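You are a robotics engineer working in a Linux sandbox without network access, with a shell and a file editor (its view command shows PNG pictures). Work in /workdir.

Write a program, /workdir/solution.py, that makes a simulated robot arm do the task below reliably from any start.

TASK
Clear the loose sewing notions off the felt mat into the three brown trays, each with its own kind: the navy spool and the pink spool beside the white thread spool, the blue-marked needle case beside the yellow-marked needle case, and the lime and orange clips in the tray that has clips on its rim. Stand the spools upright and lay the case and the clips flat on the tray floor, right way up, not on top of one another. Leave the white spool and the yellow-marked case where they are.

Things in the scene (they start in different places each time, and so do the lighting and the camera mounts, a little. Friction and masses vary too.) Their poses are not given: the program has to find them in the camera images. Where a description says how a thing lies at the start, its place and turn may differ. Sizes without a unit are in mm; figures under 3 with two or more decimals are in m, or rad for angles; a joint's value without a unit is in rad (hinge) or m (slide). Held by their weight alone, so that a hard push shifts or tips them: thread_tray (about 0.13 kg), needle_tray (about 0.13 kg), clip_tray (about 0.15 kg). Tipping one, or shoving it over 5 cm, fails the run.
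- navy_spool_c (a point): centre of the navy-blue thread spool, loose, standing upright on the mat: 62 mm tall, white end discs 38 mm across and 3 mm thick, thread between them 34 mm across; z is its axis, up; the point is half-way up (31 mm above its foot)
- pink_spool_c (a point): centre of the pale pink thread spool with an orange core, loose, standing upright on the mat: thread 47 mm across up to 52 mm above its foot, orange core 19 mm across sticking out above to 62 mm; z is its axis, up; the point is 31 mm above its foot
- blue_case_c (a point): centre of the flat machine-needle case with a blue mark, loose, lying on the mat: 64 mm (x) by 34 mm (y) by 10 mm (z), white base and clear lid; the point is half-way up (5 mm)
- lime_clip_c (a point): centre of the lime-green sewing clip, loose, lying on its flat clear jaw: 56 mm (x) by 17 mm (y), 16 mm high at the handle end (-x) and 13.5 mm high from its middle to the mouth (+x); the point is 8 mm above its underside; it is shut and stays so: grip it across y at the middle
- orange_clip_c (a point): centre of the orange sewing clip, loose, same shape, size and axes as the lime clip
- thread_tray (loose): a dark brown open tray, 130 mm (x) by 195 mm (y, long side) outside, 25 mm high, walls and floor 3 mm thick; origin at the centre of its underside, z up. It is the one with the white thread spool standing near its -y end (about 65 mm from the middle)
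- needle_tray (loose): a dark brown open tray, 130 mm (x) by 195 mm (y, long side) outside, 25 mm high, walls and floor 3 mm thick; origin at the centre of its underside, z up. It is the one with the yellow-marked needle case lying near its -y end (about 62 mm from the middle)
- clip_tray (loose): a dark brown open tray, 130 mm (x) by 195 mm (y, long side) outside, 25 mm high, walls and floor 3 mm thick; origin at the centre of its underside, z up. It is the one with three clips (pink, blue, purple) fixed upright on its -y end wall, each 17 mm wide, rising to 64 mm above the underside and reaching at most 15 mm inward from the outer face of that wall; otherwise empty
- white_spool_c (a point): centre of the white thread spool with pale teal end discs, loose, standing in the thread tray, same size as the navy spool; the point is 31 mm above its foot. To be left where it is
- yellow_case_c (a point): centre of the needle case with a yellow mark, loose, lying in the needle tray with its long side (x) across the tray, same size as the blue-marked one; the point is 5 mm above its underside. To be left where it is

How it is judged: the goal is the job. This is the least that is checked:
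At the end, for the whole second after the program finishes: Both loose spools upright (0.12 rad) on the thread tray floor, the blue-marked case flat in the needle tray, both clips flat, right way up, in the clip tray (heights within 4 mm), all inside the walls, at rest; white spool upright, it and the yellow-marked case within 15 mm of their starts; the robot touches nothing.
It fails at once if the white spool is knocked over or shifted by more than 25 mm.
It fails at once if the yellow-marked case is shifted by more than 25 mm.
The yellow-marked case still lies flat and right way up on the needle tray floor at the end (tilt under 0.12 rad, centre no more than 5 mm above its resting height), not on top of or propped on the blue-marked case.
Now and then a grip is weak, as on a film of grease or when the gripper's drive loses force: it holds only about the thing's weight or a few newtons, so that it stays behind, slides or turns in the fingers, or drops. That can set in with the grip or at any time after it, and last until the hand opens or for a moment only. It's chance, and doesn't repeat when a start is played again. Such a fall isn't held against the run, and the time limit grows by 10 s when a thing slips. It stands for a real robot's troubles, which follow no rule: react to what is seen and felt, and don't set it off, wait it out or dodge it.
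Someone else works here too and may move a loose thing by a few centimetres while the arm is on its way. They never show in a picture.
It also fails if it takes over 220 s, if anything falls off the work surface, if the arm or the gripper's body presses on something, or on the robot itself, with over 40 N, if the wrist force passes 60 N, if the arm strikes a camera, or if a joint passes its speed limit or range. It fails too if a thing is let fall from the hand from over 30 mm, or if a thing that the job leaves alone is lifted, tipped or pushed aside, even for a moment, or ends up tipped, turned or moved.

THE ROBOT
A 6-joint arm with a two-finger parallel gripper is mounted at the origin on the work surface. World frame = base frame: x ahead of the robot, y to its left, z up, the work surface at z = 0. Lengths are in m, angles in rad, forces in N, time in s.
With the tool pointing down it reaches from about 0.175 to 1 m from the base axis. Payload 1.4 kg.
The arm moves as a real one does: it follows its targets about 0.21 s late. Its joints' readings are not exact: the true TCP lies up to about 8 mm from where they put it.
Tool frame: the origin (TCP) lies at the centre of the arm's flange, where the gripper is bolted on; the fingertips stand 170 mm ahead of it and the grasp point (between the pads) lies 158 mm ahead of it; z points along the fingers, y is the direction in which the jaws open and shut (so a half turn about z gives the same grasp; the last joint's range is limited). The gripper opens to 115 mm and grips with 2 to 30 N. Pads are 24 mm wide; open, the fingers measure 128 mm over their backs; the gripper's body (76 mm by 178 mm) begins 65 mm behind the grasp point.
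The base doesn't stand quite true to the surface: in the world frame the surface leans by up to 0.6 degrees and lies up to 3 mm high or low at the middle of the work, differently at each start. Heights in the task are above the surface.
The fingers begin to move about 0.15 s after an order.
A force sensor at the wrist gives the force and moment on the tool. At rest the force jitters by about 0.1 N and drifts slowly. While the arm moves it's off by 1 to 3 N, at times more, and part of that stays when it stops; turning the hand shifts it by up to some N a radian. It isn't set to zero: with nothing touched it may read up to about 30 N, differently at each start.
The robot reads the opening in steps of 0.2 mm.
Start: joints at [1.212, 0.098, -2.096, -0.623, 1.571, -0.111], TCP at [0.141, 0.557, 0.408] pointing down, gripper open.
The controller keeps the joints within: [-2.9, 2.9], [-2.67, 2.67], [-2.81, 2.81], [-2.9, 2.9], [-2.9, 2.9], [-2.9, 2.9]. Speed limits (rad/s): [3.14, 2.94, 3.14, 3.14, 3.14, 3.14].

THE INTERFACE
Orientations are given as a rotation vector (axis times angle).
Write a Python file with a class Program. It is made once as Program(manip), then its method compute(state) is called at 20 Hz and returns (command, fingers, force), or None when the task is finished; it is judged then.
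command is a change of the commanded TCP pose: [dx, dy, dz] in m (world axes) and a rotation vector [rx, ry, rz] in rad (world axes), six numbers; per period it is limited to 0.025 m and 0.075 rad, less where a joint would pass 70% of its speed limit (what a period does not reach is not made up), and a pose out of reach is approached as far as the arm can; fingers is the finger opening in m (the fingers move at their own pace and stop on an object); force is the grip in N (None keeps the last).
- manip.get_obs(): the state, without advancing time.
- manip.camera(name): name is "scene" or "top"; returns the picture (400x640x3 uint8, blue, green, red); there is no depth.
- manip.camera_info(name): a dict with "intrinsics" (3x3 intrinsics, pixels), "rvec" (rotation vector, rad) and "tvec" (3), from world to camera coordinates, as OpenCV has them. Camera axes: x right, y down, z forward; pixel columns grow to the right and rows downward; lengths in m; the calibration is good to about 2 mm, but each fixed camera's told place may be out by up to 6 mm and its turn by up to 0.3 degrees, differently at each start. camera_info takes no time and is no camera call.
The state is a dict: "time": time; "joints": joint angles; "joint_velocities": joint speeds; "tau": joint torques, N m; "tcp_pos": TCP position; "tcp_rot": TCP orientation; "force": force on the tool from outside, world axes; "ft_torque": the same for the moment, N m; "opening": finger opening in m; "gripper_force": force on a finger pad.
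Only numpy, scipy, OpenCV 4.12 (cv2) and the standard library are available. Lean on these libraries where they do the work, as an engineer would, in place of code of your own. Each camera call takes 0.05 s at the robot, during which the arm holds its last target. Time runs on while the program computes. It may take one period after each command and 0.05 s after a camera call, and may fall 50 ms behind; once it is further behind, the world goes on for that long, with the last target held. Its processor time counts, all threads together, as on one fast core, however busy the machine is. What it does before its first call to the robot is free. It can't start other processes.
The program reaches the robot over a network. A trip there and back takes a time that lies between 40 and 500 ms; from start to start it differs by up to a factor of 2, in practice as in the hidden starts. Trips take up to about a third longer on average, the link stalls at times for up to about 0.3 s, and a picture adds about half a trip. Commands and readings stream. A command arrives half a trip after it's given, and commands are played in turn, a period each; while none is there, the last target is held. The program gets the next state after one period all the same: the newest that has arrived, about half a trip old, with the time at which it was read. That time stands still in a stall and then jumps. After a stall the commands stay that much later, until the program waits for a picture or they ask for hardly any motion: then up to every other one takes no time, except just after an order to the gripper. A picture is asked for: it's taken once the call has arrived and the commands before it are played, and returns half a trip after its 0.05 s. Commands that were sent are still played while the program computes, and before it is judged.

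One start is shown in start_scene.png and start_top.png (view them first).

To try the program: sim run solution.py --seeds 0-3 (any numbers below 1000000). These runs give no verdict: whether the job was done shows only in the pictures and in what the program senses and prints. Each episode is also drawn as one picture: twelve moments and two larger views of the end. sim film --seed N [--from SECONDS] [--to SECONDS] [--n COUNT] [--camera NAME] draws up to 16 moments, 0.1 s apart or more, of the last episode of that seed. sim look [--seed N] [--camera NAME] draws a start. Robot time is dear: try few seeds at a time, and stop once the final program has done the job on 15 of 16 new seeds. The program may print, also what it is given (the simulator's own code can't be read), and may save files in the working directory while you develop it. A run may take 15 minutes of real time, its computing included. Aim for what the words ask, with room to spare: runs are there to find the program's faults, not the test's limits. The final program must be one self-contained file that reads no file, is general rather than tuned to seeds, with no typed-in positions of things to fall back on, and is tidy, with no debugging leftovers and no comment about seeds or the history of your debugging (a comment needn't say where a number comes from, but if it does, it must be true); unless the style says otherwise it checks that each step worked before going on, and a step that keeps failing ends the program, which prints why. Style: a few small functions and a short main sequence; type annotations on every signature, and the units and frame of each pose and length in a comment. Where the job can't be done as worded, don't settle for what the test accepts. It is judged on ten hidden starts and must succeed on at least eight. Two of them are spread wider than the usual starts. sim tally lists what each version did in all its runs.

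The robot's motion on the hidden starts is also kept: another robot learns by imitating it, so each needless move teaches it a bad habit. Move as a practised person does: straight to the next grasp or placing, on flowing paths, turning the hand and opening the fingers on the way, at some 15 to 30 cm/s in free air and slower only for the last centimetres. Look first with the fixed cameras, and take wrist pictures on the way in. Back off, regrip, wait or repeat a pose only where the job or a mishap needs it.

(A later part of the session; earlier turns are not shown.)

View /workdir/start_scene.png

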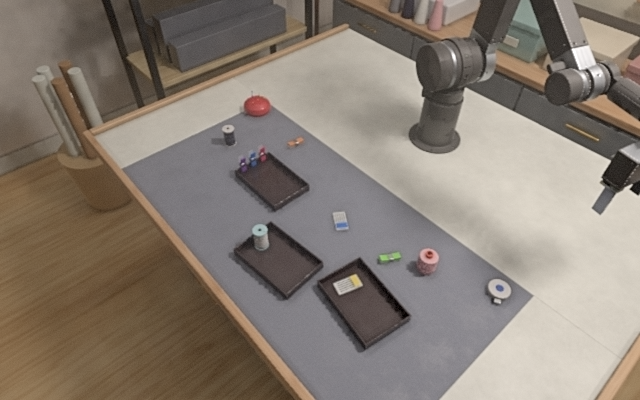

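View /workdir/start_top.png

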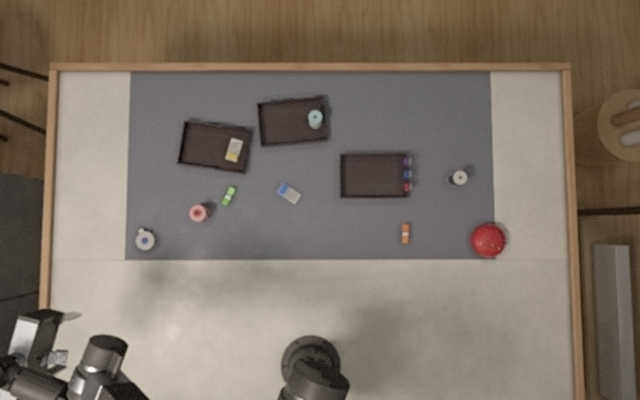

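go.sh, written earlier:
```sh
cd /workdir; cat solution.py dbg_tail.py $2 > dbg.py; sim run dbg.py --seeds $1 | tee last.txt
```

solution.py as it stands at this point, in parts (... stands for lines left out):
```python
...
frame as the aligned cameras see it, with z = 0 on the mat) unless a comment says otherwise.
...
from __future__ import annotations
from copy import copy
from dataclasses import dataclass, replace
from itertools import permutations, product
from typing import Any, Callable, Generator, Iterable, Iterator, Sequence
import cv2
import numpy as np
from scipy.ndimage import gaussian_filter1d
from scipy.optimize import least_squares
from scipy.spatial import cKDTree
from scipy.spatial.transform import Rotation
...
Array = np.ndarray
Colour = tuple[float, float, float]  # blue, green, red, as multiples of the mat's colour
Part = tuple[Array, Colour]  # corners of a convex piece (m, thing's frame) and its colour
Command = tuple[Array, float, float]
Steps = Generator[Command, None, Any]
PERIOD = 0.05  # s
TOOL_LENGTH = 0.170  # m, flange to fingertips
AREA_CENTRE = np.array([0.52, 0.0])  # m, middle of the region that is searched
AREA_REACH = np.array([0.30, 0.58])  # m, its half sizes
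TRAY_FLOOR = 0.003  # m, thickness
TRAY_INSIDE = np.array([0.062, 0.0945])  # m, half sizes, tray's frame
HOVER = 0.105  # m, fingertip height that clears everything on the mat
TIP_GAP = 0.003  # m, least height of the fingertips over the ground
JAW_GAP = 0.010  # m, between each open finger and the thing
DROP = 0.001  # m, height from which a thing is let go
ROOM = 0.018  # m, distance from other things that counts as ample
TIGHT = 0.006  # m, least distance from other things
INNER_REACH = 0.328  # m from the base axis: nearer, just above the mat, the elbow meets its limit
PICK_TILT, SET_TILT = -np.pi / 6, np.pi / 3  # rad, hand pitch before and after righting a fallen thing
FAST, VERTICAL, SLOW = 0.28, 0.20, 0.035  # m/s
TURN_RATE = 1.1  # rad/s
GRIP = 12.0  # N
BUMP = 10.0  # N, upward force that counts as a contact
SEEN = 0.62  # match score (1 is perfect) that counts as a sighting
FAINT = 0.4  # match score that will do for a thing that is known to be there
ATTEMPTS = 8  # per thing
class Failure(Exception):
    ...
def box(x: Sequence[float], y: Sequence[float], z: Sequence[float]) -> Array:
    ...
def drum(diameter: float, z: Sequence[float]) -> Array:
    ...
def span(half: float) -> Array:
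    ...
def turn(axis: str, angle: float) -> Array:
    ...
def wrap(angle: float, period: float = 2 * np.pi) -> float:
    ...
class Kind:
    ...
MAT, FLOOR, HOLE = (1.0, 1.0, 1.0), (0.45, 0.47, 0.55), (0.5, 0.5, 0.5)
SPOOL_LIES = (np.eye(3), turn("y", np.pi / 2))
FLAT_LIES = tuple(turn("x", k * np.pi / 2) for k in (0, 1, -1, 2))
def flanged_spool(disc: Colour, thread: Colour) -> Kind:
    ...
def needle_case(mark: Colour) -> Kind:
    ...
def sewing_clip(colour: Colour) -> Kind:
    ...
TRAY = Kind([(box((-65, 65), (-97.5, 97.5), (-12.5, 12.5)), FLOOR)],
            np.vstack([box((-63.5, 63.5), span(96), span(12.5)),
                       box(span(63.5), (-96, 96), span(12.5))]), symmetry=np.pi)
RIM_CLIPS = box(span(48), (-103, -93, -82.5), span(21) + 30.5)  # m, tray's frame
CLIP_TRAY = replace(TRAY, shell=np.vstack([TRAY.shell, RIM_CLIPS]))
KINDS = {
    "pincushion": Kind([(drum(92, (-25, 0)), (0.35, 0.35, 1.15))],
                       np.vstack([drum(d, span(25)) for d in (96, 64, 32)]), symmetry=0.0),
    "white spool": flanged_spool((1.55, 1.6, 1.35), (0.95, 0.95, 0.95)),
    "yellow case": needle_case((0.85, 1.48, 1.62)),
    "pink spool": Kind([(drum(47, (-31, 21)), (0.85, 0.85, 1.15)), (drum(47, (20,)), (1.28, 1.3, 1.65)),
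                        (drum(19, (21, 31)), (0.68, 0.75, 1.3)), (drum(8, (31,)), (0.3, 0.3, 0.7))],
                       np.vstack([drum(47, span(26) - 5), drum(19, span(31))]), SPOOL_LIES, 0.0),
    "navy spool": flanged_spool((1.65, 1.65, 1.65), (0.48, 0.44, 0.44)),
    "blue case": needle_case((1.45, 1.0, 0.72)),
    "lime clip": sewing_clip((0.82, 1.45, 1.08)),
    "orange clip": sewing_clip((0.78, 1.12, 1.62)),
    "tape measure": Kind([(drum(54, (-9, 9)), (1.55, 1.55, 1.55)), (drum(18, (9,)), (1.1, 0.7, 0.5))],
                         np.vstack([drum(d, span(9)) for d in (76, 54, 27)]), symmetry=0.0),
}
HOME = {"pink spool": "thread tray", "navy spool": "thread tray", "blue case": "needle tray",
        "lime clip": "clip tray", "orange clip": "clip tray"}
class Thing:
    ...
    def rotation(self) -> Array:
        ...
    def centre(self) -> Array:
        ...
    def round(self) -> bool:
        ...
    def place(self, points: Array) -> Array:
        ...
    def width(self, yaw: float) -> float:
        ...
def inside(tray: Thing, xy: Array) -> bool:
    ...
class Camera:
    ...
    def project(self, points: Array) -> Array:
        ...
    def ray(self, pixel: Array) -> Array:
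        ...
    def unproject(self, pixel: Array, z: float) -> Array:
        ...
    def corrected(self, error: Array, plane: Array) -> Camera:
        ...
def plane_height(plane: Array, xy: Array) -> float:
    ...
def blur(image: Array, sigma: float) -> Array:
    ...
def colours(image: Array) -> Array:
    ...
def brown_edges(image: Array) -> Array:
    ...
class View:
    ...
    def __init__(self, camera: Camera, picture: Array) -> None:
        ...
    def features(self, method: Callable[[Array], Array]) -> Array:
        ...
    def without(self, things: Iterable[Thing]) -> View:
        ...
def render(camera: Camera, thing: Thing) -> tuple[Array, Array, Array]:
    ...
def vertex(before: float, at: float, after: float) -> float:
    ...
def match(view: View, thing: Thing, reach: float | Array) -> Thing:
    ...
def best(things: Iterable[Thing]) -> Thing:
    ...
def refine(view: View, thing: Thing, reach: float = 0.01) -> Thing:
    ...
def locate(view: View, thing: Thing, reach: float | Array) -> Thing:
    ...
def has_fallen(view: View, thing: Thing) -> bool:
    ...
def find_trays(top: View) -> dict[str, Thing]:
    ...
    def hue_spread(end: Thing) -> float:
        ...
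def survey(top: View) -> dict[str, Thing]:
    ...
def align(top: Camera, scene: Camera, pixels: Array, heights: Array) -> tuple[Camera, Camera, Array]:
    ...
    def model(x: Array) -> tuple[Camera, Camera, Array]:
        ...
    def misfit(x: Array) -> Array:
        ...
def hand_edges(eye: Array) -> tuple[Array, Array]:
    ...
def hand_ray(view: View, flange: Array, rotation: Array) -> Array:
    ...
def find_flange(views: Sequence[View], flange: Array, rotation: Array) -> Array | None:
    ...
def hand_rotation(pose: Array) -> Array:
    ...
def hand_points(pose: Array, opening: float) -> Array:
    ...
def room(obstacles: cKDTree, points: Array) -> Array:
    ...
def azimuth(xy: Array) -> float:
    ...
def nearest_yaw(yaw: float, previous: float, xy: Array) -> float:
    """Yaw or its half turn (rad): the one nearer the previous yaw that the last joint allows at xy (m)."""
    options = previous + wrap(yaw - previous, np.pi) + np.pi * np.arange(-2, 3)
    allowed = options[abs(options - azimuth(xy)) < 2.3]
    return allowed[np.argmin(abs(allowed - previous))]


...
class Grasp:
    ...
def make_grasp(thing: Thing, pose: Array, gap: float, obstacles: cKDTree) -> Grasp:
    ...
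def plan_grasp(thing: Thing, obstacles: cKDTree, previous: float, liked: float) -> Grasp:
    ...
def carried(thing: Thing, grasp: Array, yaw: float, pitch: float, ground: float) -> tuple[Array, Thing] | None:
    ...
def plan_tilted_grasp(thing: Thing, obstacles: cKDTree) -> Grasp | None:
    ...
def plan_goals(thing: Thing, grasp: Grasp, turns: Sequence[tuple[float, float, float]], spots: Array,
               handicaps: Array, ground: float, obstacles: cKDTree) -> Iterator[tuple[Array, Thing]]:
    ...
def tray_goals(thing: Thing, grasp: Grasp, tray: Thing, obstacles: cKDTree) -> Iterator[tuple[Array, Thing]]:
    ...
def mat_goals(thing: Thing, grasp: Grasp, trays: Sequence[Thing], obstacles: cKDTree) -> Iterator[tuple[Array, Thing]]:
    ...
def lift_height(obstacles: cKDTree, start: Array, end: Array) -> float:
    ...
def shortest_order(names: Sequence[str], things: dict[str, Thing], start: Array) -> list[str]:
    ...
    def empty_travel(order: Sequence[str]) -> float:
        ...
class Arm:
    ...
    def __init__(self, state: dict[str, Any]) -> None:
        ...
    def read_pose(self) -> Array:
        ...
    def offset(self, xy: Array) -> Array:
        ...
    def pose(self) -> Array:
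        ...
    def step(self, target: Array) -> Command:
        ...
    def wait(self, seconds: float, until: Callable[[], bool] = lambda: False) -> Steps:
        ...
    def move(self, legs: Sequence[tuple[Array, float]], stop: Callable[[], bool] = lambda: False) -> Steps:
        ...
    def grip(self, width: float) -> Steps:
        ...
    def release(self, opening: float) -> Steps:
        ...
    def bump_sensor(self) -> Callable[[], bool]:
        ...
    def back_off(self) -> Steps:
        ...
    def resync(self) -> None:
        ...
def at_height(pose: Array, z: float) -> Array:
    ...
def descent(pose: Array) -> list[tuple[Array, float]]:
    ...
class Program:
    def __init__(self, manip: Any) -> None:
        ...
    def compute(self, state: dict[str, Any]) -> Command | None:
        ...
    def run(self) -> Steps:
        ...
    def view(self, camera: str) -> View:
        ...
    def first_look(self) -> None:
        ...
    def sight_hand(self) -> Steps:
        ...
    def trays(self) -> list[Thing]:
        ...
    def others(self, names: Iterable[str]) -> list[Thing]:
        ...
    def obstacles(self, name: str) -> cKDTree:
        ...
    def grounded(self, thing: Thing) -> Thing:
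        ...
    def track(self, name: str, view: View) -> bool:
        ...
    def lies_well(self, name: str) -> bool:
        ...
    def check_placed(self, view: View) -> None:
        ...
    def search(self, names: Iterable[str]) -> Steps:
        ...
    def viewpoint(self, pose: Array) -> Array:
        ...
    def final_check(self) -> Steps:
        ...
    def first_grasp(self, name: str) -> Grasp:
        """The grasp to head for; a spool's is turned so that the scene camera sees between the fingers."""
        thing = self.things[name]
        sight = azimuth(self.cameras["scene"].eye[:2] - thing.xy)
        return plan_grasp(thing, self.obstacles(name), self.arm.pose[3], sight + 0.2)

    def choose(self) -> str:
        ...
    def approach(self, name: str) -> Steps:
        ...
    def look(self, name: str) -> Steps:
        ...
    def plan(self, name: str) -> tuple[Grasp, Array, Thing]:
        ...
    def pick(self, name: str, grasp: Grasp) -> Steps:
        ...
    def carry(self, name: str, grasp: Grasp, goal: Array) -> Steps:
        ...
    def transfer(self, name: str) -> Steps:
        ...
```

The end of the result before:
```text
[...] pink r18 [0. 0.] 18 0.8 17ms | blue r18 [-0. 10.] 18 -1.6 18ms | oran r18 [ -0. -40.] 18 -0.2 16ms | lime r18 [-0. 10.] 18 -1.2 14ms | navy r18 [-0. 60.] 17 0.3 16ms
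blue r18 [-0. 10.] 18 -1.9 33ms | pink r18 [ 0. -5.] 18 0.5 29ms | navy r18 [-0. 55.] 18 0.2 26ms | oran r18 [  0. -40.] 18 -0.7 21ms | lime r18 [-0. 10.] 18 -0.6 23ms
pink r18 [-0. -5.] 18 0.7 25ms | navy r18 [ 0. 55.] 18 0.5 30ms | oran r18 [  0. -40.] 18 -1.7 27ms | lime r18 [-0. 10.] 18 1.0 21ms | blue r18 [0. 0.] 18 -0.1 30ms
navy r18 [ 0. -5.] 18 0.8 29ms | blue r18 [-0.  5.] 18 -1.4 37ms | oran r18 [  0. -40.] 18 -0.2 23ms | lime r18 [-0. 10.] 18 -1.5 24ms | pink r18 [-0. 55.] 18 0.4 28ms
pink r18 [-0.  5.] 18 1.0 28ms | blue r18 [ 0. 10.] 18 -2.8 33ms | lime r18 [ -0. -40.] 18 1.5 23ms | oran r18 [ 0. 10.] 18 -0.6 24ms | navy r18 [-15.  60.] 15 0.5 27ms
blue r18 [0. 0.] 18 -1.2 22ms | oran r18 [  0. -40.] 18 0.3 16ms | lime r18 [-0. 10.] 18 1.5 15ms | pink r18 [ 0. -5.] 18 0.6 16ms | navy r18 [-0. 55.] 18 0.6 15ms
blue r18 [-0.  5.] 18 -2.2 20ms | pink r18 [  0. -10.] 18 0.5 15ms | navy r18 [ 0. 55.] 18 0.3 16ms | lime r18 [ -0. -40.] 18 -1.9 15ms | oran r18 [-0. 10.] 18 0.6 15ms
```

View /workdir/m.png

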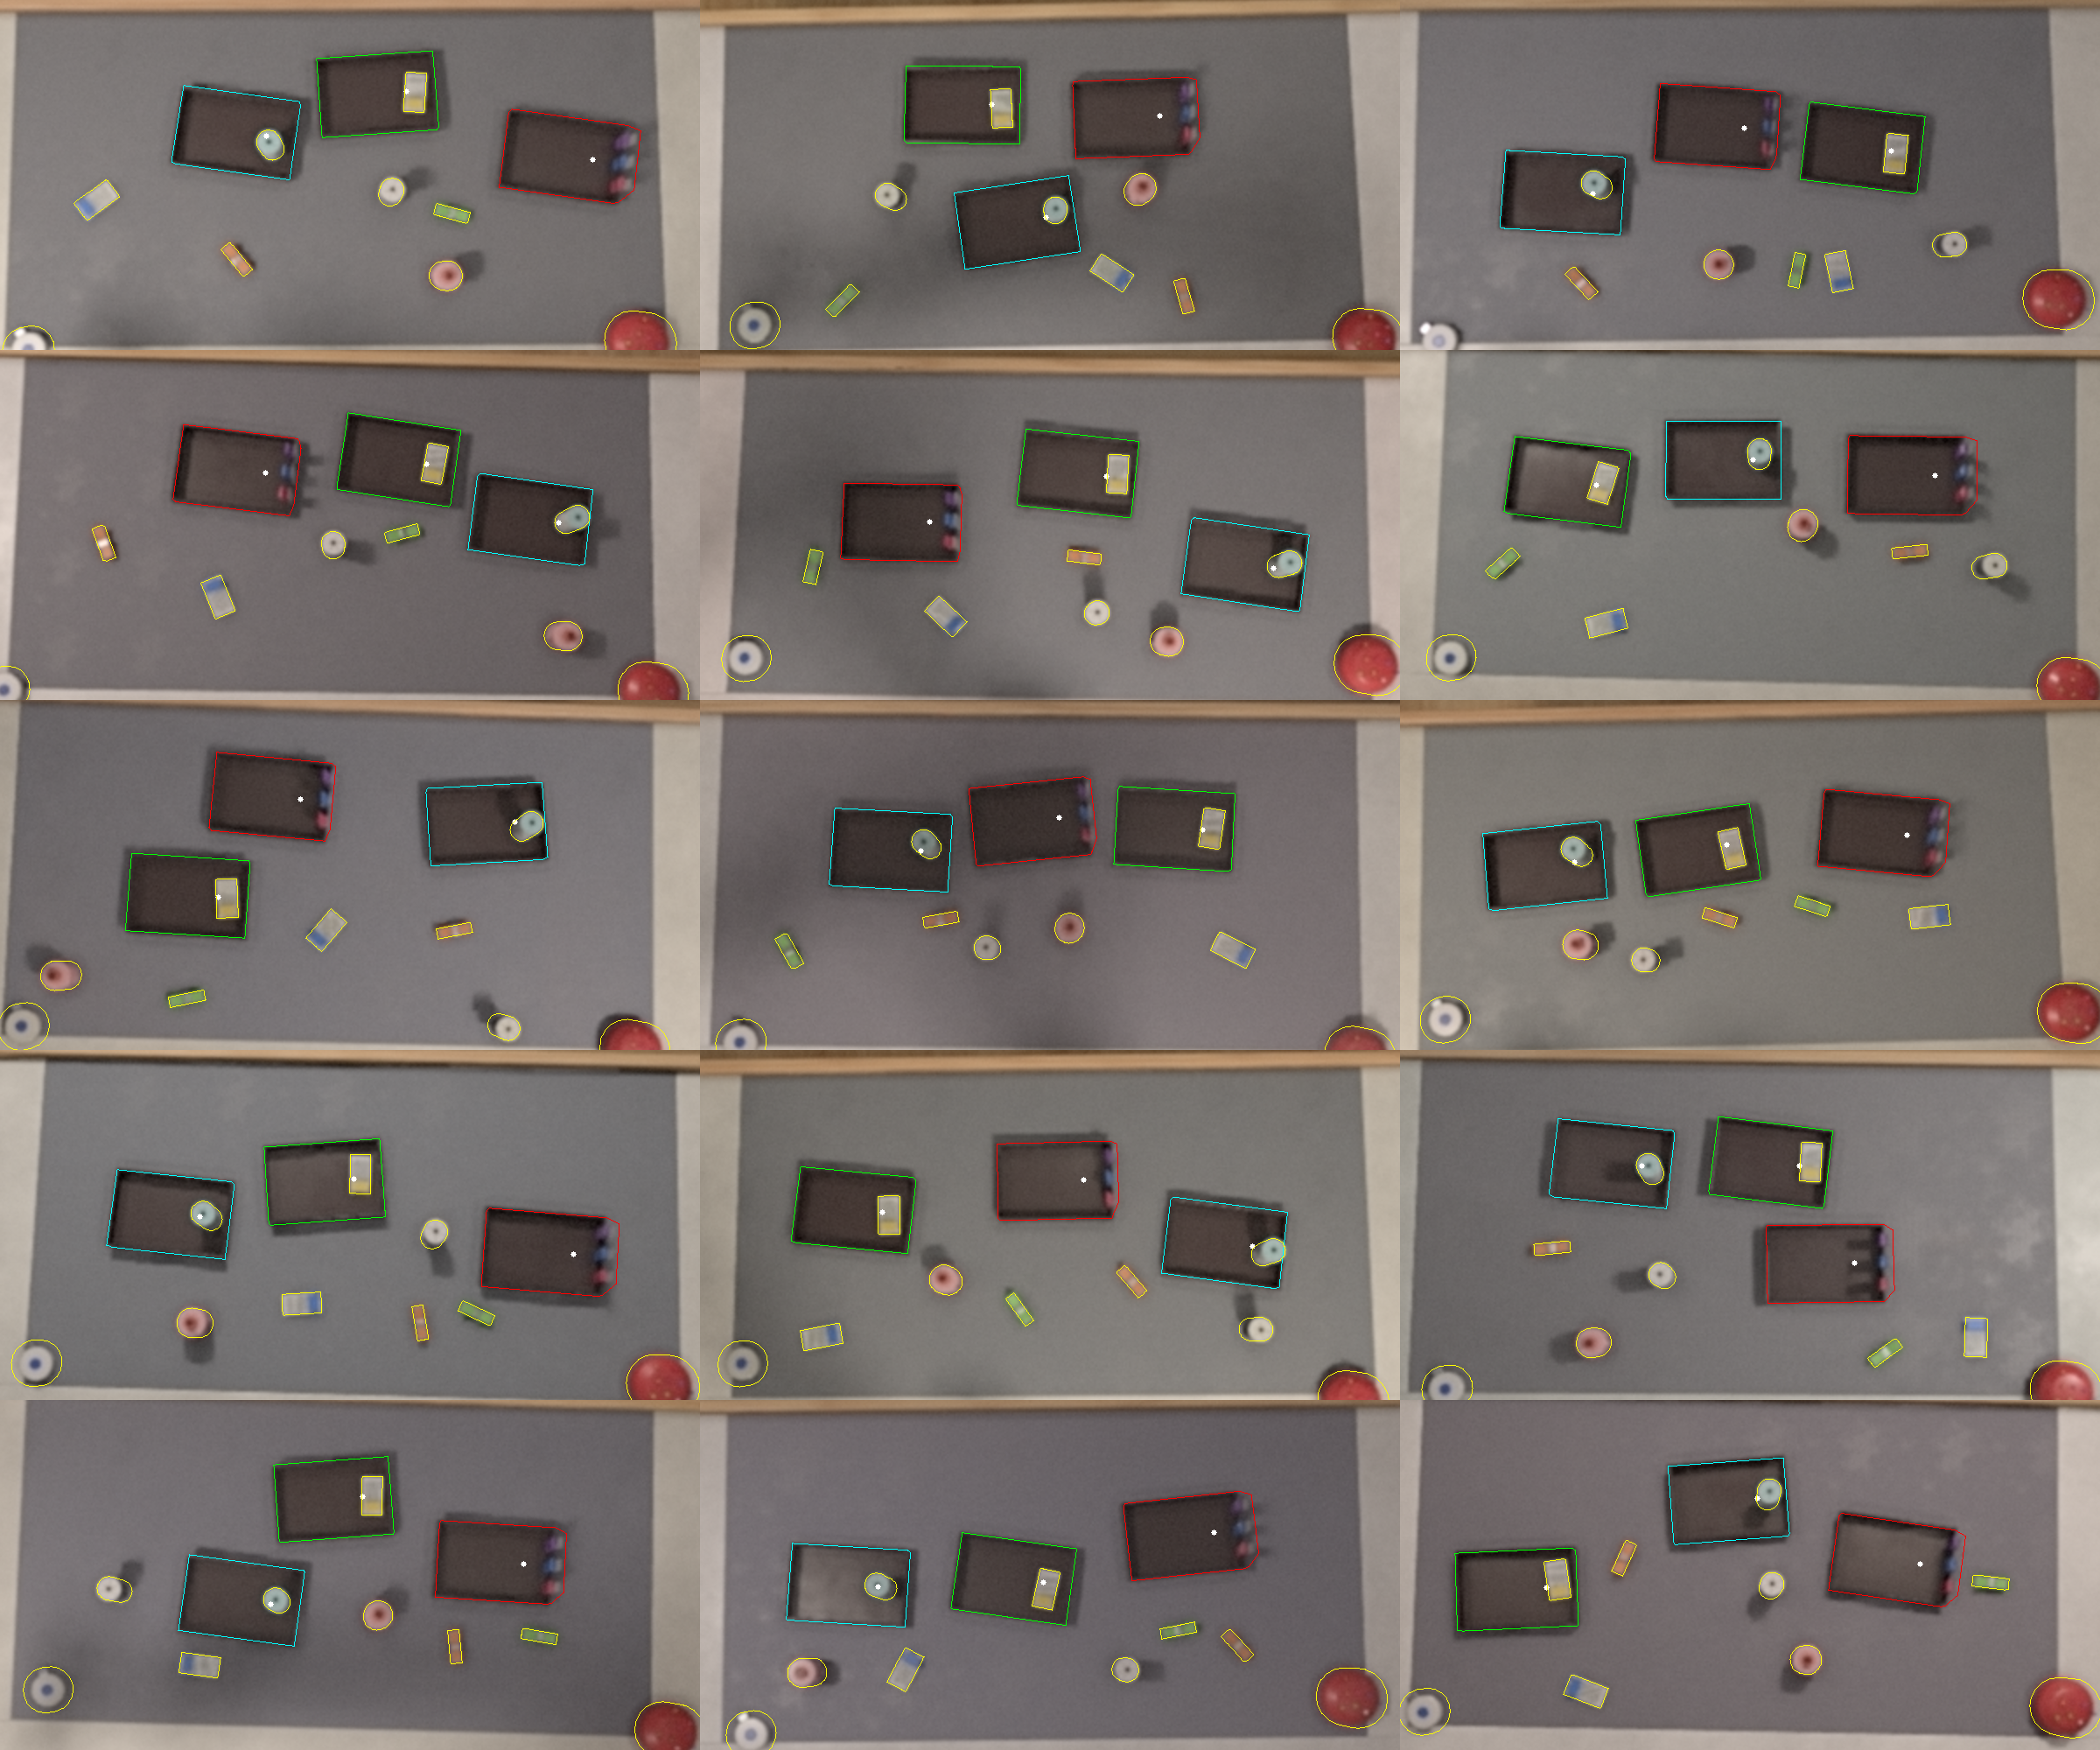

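```bash
cd /workdir; sed -i 's/self.obstacles(name), self.arm.pose\[3\], sight + 0.2)/self.obstacles(name), self.arm.pose[3] \/ 2, sight + 0.2)/; s/azimuth(xy)) < 2.3\]/azimuth(xy)) < 2.5]/' solution.py
cat >> go.sh <<'E'
for i in $(awk '/ id /{print $2}' last.txt); do echo == $i; cat data/r$i.txt; done > last.log
E
bash go.sh 2-5; cat last.log
```

```text
seed 2: ran (44.65 s, 1.77 s of it while the program computed)
  peaks (forces smoothed over 0.04 s; joint_speed as a share of its limit): {'wrist_N': 6.34, 'joint_speed': 0.45}; upsets: ['navy_spool was moved 19 mm at 9.7 s']
  printed:
    id 4164
    All five things are in their trays.
seed 3: ran (53.08 s, 2.18 s of it while the program computed)
  peaks (forces smoothed over 0.04 s; joint_speed as a share of its limit): {'wrist_N': 7.11, 'joint_speed': 0.45}; upsets: ['navy_spool was moved 25 mm at 19.3 s']
  printed:
    id 50582
    The pink spool slipped out of the fingers.
    All five things are in their trays.
seed 4: ran (43.88 s, 1.39 s of it while the program computed)
  peaks (forces smoothed over 0.04 s; joint_speed as a share of its limit): {'wrist_N': 6.56, 'joint_speed': 0.48}
  printed:
    id 125927
    All five things are in their trays.
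seed 5: ran (48.07 s, 2.12 s of it while the program computed)
  peaks (forces smoothed over 0.04 s; joint_speed as a share of its limit): {'wrist_N': 6.75, 'joint_speed': 0.46}
  printed:
    id 24595
    The lime clip slipped out of the fingers.
    All five things are in their trays.
seed 2 drawn, picture: /workdir/pics/film_36_2.png
seed 3 drawn, picture: /workdir/pics/film_36_3.png
seed 4 drawn, picture: /workdir/pics/film_36_4.png
seed 5 drawn, picture: /workdir/pics/film_36_5.png
4 run
== 4164
0.9 first {'needle': 0.95, 'yellow': 0.96, 'thread': 0.89, 'white ': 0.9, 'clip t': 0.82, 'pincus': 0.95, 'pink s': 0.91, 'navy s': 0.86, 'blue c': 0.91, 'lime c': 0.83, 'orange': 0.69, 'tape m': 0.58} [0.0005 0.0052 0.0067]
5.6 hand [-2.9  0.9 -5.3] [0.2 0.  0.5]
5.6 track orange clip True 0.85 [-0.   0.2] 0.0
5.6 plan orange clip [0.541 0.39  0.003 0.377 0.   ] room 18 -> [ 0.663  0.132  0.007 -0.106  0.   ] tray [  0. -40.] lie 0
7.5   pick True op 16.8/17.0 gf 12.0
10.1   carry True
12.8   check orange clip scene True 0.95 [-0.8  1.9]
12.8 track blue case True 0.9 [-0.2 -0.1] 0.0
12.8 plan blue case [0.455 0.199 0.003 0.405 0.   ] room 18 -> [ 0.691 -0.096  0.007 -0.139  0.   ] tray [0. 5.] lie 0
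14.7   pick True op 33.7/34.0 gf 12.0
17.6   carry True
21.3 hand [-2.2  2.6 -3.5] [ 0.1 -0.3  0.6]
21.3   check blue case scene True 0.96 [0.4 1.5]
21.3 track lime clip True 0.86 [-0.  -0.8] 0.0
21.3 plan lime clip [ 0.566 -0.109  0.003 -1.302  0.   ] room 18 -> [ 0.669  0.187  0.007 -0.106  0.   ] tray [-0. 15.] lie 0
23.3   pick True op 16.8/17.0 gf 12.0
25.9   carry True
28.8   check lime clip scene True 0.95 [-0.6  0.5]
28.8 track navy spool True 0.9 [17.8 -9. ] 0.0
28.8 plan navy spool [ 0.559 -0.001  0.016  1.049  0.   ] room 18 -> [ 0.592 -0.329  0.02   1.445  0.   ] tray [ 0. -5.] lie 0
30.8   pick True op 36.4/37.8 gf 12.2
33.6   carry True
36.9 hand [-1.9  2.4 -3.9] [0.1 0.1 0.5]
36.9   check navy spool scene True 0.77 [-1.5  3.8]
36.9 track pink spool True 0.81 [1.1 0.9] 0.0
36.9 plan pink spool [ 0.399 -0.372  0.016  1.169  0.   ] room 18 -> [ 0.599 -0.27   0.02   1.445  0.   ] tray [-0. 55.] lie 0
38.9   pick True op 46.7/46.8 gf 12.0
41.2   carry True
43.2   check pink spool scene True 0.78 [-4.  -1.8]
43.2 end
== 50582
1.1 first {'needle': 0.95, 'yellow': 0.97, 'thread': 0.92, 'white ': 0.94, 'clip t': 0.8, 'pincus': 0.95, 'pink s': 0.92, 'navy s': 0.87, 'blue c': 0.89, 'lime c': 0.73, 'orange': 0.88, 'tape m': 0.63} [-0.0005  0.0076  0.0024]
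6.2 hand [-0.9 -0.7 -3.4] [-0.1  0.1  0.5]
6.2 track blue case True 0.94 [-0.3  0.1] 0.0
6.2 plan blue case [0.392 0.245 0.003 1.858 0.   ] room 18 -> [ 0.629  0.331  0.007 -0.099  0.   ] tray [ 0. 15.] lie 0
8.3   pick True op 33.8/34.0 gf 12.0
11.3   carry True
14.0   check blue case scene True 0.98 [-1.6 -1.3]
14.0 track lime clip True 0.9 [0.8 0.3] 0.0
14.0 plan lime clip [ 0.489  0.422  0.003 -0.797  0.   ] room 18 -> [ 0.652 -0.292  0.007  0.006  0.   ] tray [ -0. -40.] lie 0
16.0   pick True op 16.8/17.0 gf 12.0
20.2   carry True
24.4 hand [-0.1 -1.3 -4.2] [ 0.  -0.3  0.5]
24.4   check lime clip scene True 0.89 [-0.7  2.3]
24.4 track orange clip True 0.84 [0.9 0.2] 0.0
24.4 plan orange clip [ 0.525 -0.26   0.003 -1.442  0.   ] room 18 -> [ 0.651 -0.237  0.007  0.006  0.   ] tray [ 0. 15.] lie 0
26.4   pick True op 16.8/17.0 gf 12.0
28.9   carry True
32.1   check orange clip scene True 0.91 [-0.7  2.2]
32.1 track navy spool True 0.95 [-12.3  20.9] 0.0
32.1 plan navy spool [ 0.488 -0.364  0.016  1.249  0.   ] room 18 -> [0.671 0.055 0.02  1.593 0.   ] tray [0. 0.] lie 0
34.2   pick True op 36.4/38.0 gf 12.0
37.4   carry True
40.0   check navy spool scene True 0.87 [-1.5 -0.7]
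40.0 track pink spool True 0.92 [0.7 0.6] 0.0
40.0 plan pink spool [ 0.562 -0.078  0.016  1.131  0.   ] room 18 -> [0.669 0.11  0.02  1.593 0.   ] tray [ 0. 55.] lie 0
42.1   pick True op 46.9/46.6 gf 11.9
43.3   carry False
45.1 track pink spool True 0.92 [-3.6  1.8] 0.0
45.1 plan pink spool [ 0.558 -0.076  0.016  1.131  0.   ] room 18 -> [0.669 0.11  0.02  1.593 0.   ] tray [ 0. 55.] lie 0
47.1   pick True op 46.9/46.6 gf 11.9
49.5   carry True
51.5   check pink spool scene True 0.89 [-2.1 -0.2]
51.5 end
== 125927
1.0 first {'needle': 0.94, 'yellow': 0.94, 'thread': 0.87, 'white ': 0.86, 'clip t': 0.86, 'pincus': 0.95, 'pink s': 0.91, 'navy s': 0.9, 'blue c': 0.93, 'lime c': 0.89, 'orange': 0.84, 'tape m': 0.72} [ 0.0014 -0.0022 -0.0004]
5.5 hand [-3.4  2.2 -7.6] [0.6 0.2 1.2]
5.5 track lime clip True 0.63 [-0.   0.3] 0.0
5.5 plan lime clip [ 0.512  0.403  0.003 -0.183  0.   ] room 18 -> [ 0.589  0.215  0.007 -0.006  0.   ] tray [  0. -40.] lie 0
7.5   pick True op 16.8/17.0 gf 12.0
9.8   carry True
12.5   check lime clip scene True 0.92 [1.7 2.1]
12.5 track blue case True 0.77 [-1.7 -1.1] 0.0
12.5 plan blue case [0.43  0.175 0.003 0.837 0.   ] room 18 -> [ 0.677 -0.043  0.007 -0.101  0.   ] tray [0. 0.] lie 0
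14.4   pick True op 33.7/34.0 gf 12.0
16.8   carry True
20.9 hand [-3.7  2.9 -7.6] [0.2 0.8 1.3]
20.9   check blue case scene True 0.94 [-0.8  2. ]
20.9 track orange clip True 0.78 [0.  0.3] 0.0
20.9 plan orange clip [ 0.534 -0.055  0.003  1.453  0.   ] room 18 -> [ 0.589  0.27   0.007 -0.006  0.   ] tray [-0. 15.] lie 0
22.9   pick True op 16.8/17.0 gf 12.0
25.8   carry True
29.2   check orange clip scene True 0.9 [-3.9  0.3]
29.2 track navy spool True 0.87 [-0.  -0.5] 0.0
29.2 plan navy spool [ 0.44  -0.076  0.016  1.037  0.   ] room 18 -> [ 0.526 -0.324  0.02   1.433  0.   ] tray [0. 0.] lie 0
31.1   pick True op 36.2/37.8 gf 12.0
33.6   carry True
36.0   check navy spool scene True 0.78 [-0.5  4. ]
36.0 track pink spool True 0.81 [2.2 1.9] 0.0
36.0 plan pink spool [ 0.398 -0.189  0.016  1.078  0.   ] room 18 -> [ 0.534 -0.264  0.02   1.433  0.   ] tray [ 0. 60.] lie 0
38.2   pick True op 46.7/46.6 gf 12.0
40.4   carry True
42.3   check pink spool scene True 0.74 [-2.2 -0.9]
42.3 end
== 24595
0.7 first {'needle': 0.96, 'yellow': 0.97, 'thread': 0.95, 'white ': 0.91, 'clip t': 0.82, 'pincus': 0.95, 'pink s': 0.94, 'navy s': 0.88, 'blue c': 0.94, 'lime c': 0.8, 'orange': 0.83} [0.     0.0011 0.0045]
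5.6 hand [-1.7 -1.1 -4.9] [0.4 0.7 0.9]
5.6 track orange clip True 0.78 [-0.3 -0.1] 0.0
5.6 plan orange clip [0.396 0.258 0.003 0.744 0.   ] room 18 -> [ 0.651 -0.004  0.007 -0.078  0.   ] tray [  0. -40.] lie 0
7.5   pick True op 16.8/17.0 gf 12.0
10.4   carry True
13.8 hand [ 0.5  0.3 -2.8] [0.6 0.4 0.8]
13.8   check orange clip scene True 0.94 [0.5 2.3]
13.8 track lime clip True 0.82 [-1.   1.3] 0.0
13.8 plan lime clip [ 0.412 -0.095  0.003 -0.219  0.   ] room 18 -> [ 0.655  0.051  0.007 -0.078  0.   ] tray [ 0. 15.] lie 0
15.8   pick True op 16.8/17.0 gf 12.0
16.7   carry False
17.9 track lime clip True 0.81 [-0.7  2.6] 0.0
17.9 plan lime clip [ 0.411 -0.093  0.003 -0.219  0.   ] room 18 -> [ 0.655  0.051  0.007 -0.078  0.   ] tray [ 0. 15.] lie 0
19.7   pick True op 16.8/17.0 gf 12.0
21.9   carry True
24.9   check lime clip scene True 0.93 [3.4 0.6]
24.9 track blue case True 0.9 [-1.  -0.8] 0.0
24.9 plan blue case [ 0.409 -0.167  0.003  0.187  0.   ] room 18 -> [ 0.617 -0.199  0.007 -0.137  0.   ] tray [-0. 10.] lie 0
26.8   pick True op 33.8/34.0 gf 12.0
28.7   carry True
31.6   check blue case scene True 0.95 [-0.2  1.2]
31.6 track navy spool True 0.92 [ 1.3 -1.1] 0.0
31.6 plan navy spool [ 0.453 -0.345  0.016  1.192  0.   ] room 18 -> [0.546 0.283 0.02  1.504 0.   ] tray [ 0. -5.] lie 0
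33.4   pick True op 36.4/37.9 gf 12.0
37.3   carry True
40.0   check navy spool scene True 0.82 [-1.4 -1.7]
40.0 track pink spool True 0.88 [1.3 0.5] 0.0
40.0 plan pink spool [0.425 0.032 0.016 0.922 0.   ] room 18 -> [0.55  0.343 0.02  1.504 0.   ] tray [ 0. 55.] lie 0
42.0   pick True op 46.7/47.0 gf 12.0
44.7   carry True
46.6   check pink spool scene True 0.86 [-0.5  0. ]
46.6 end
```

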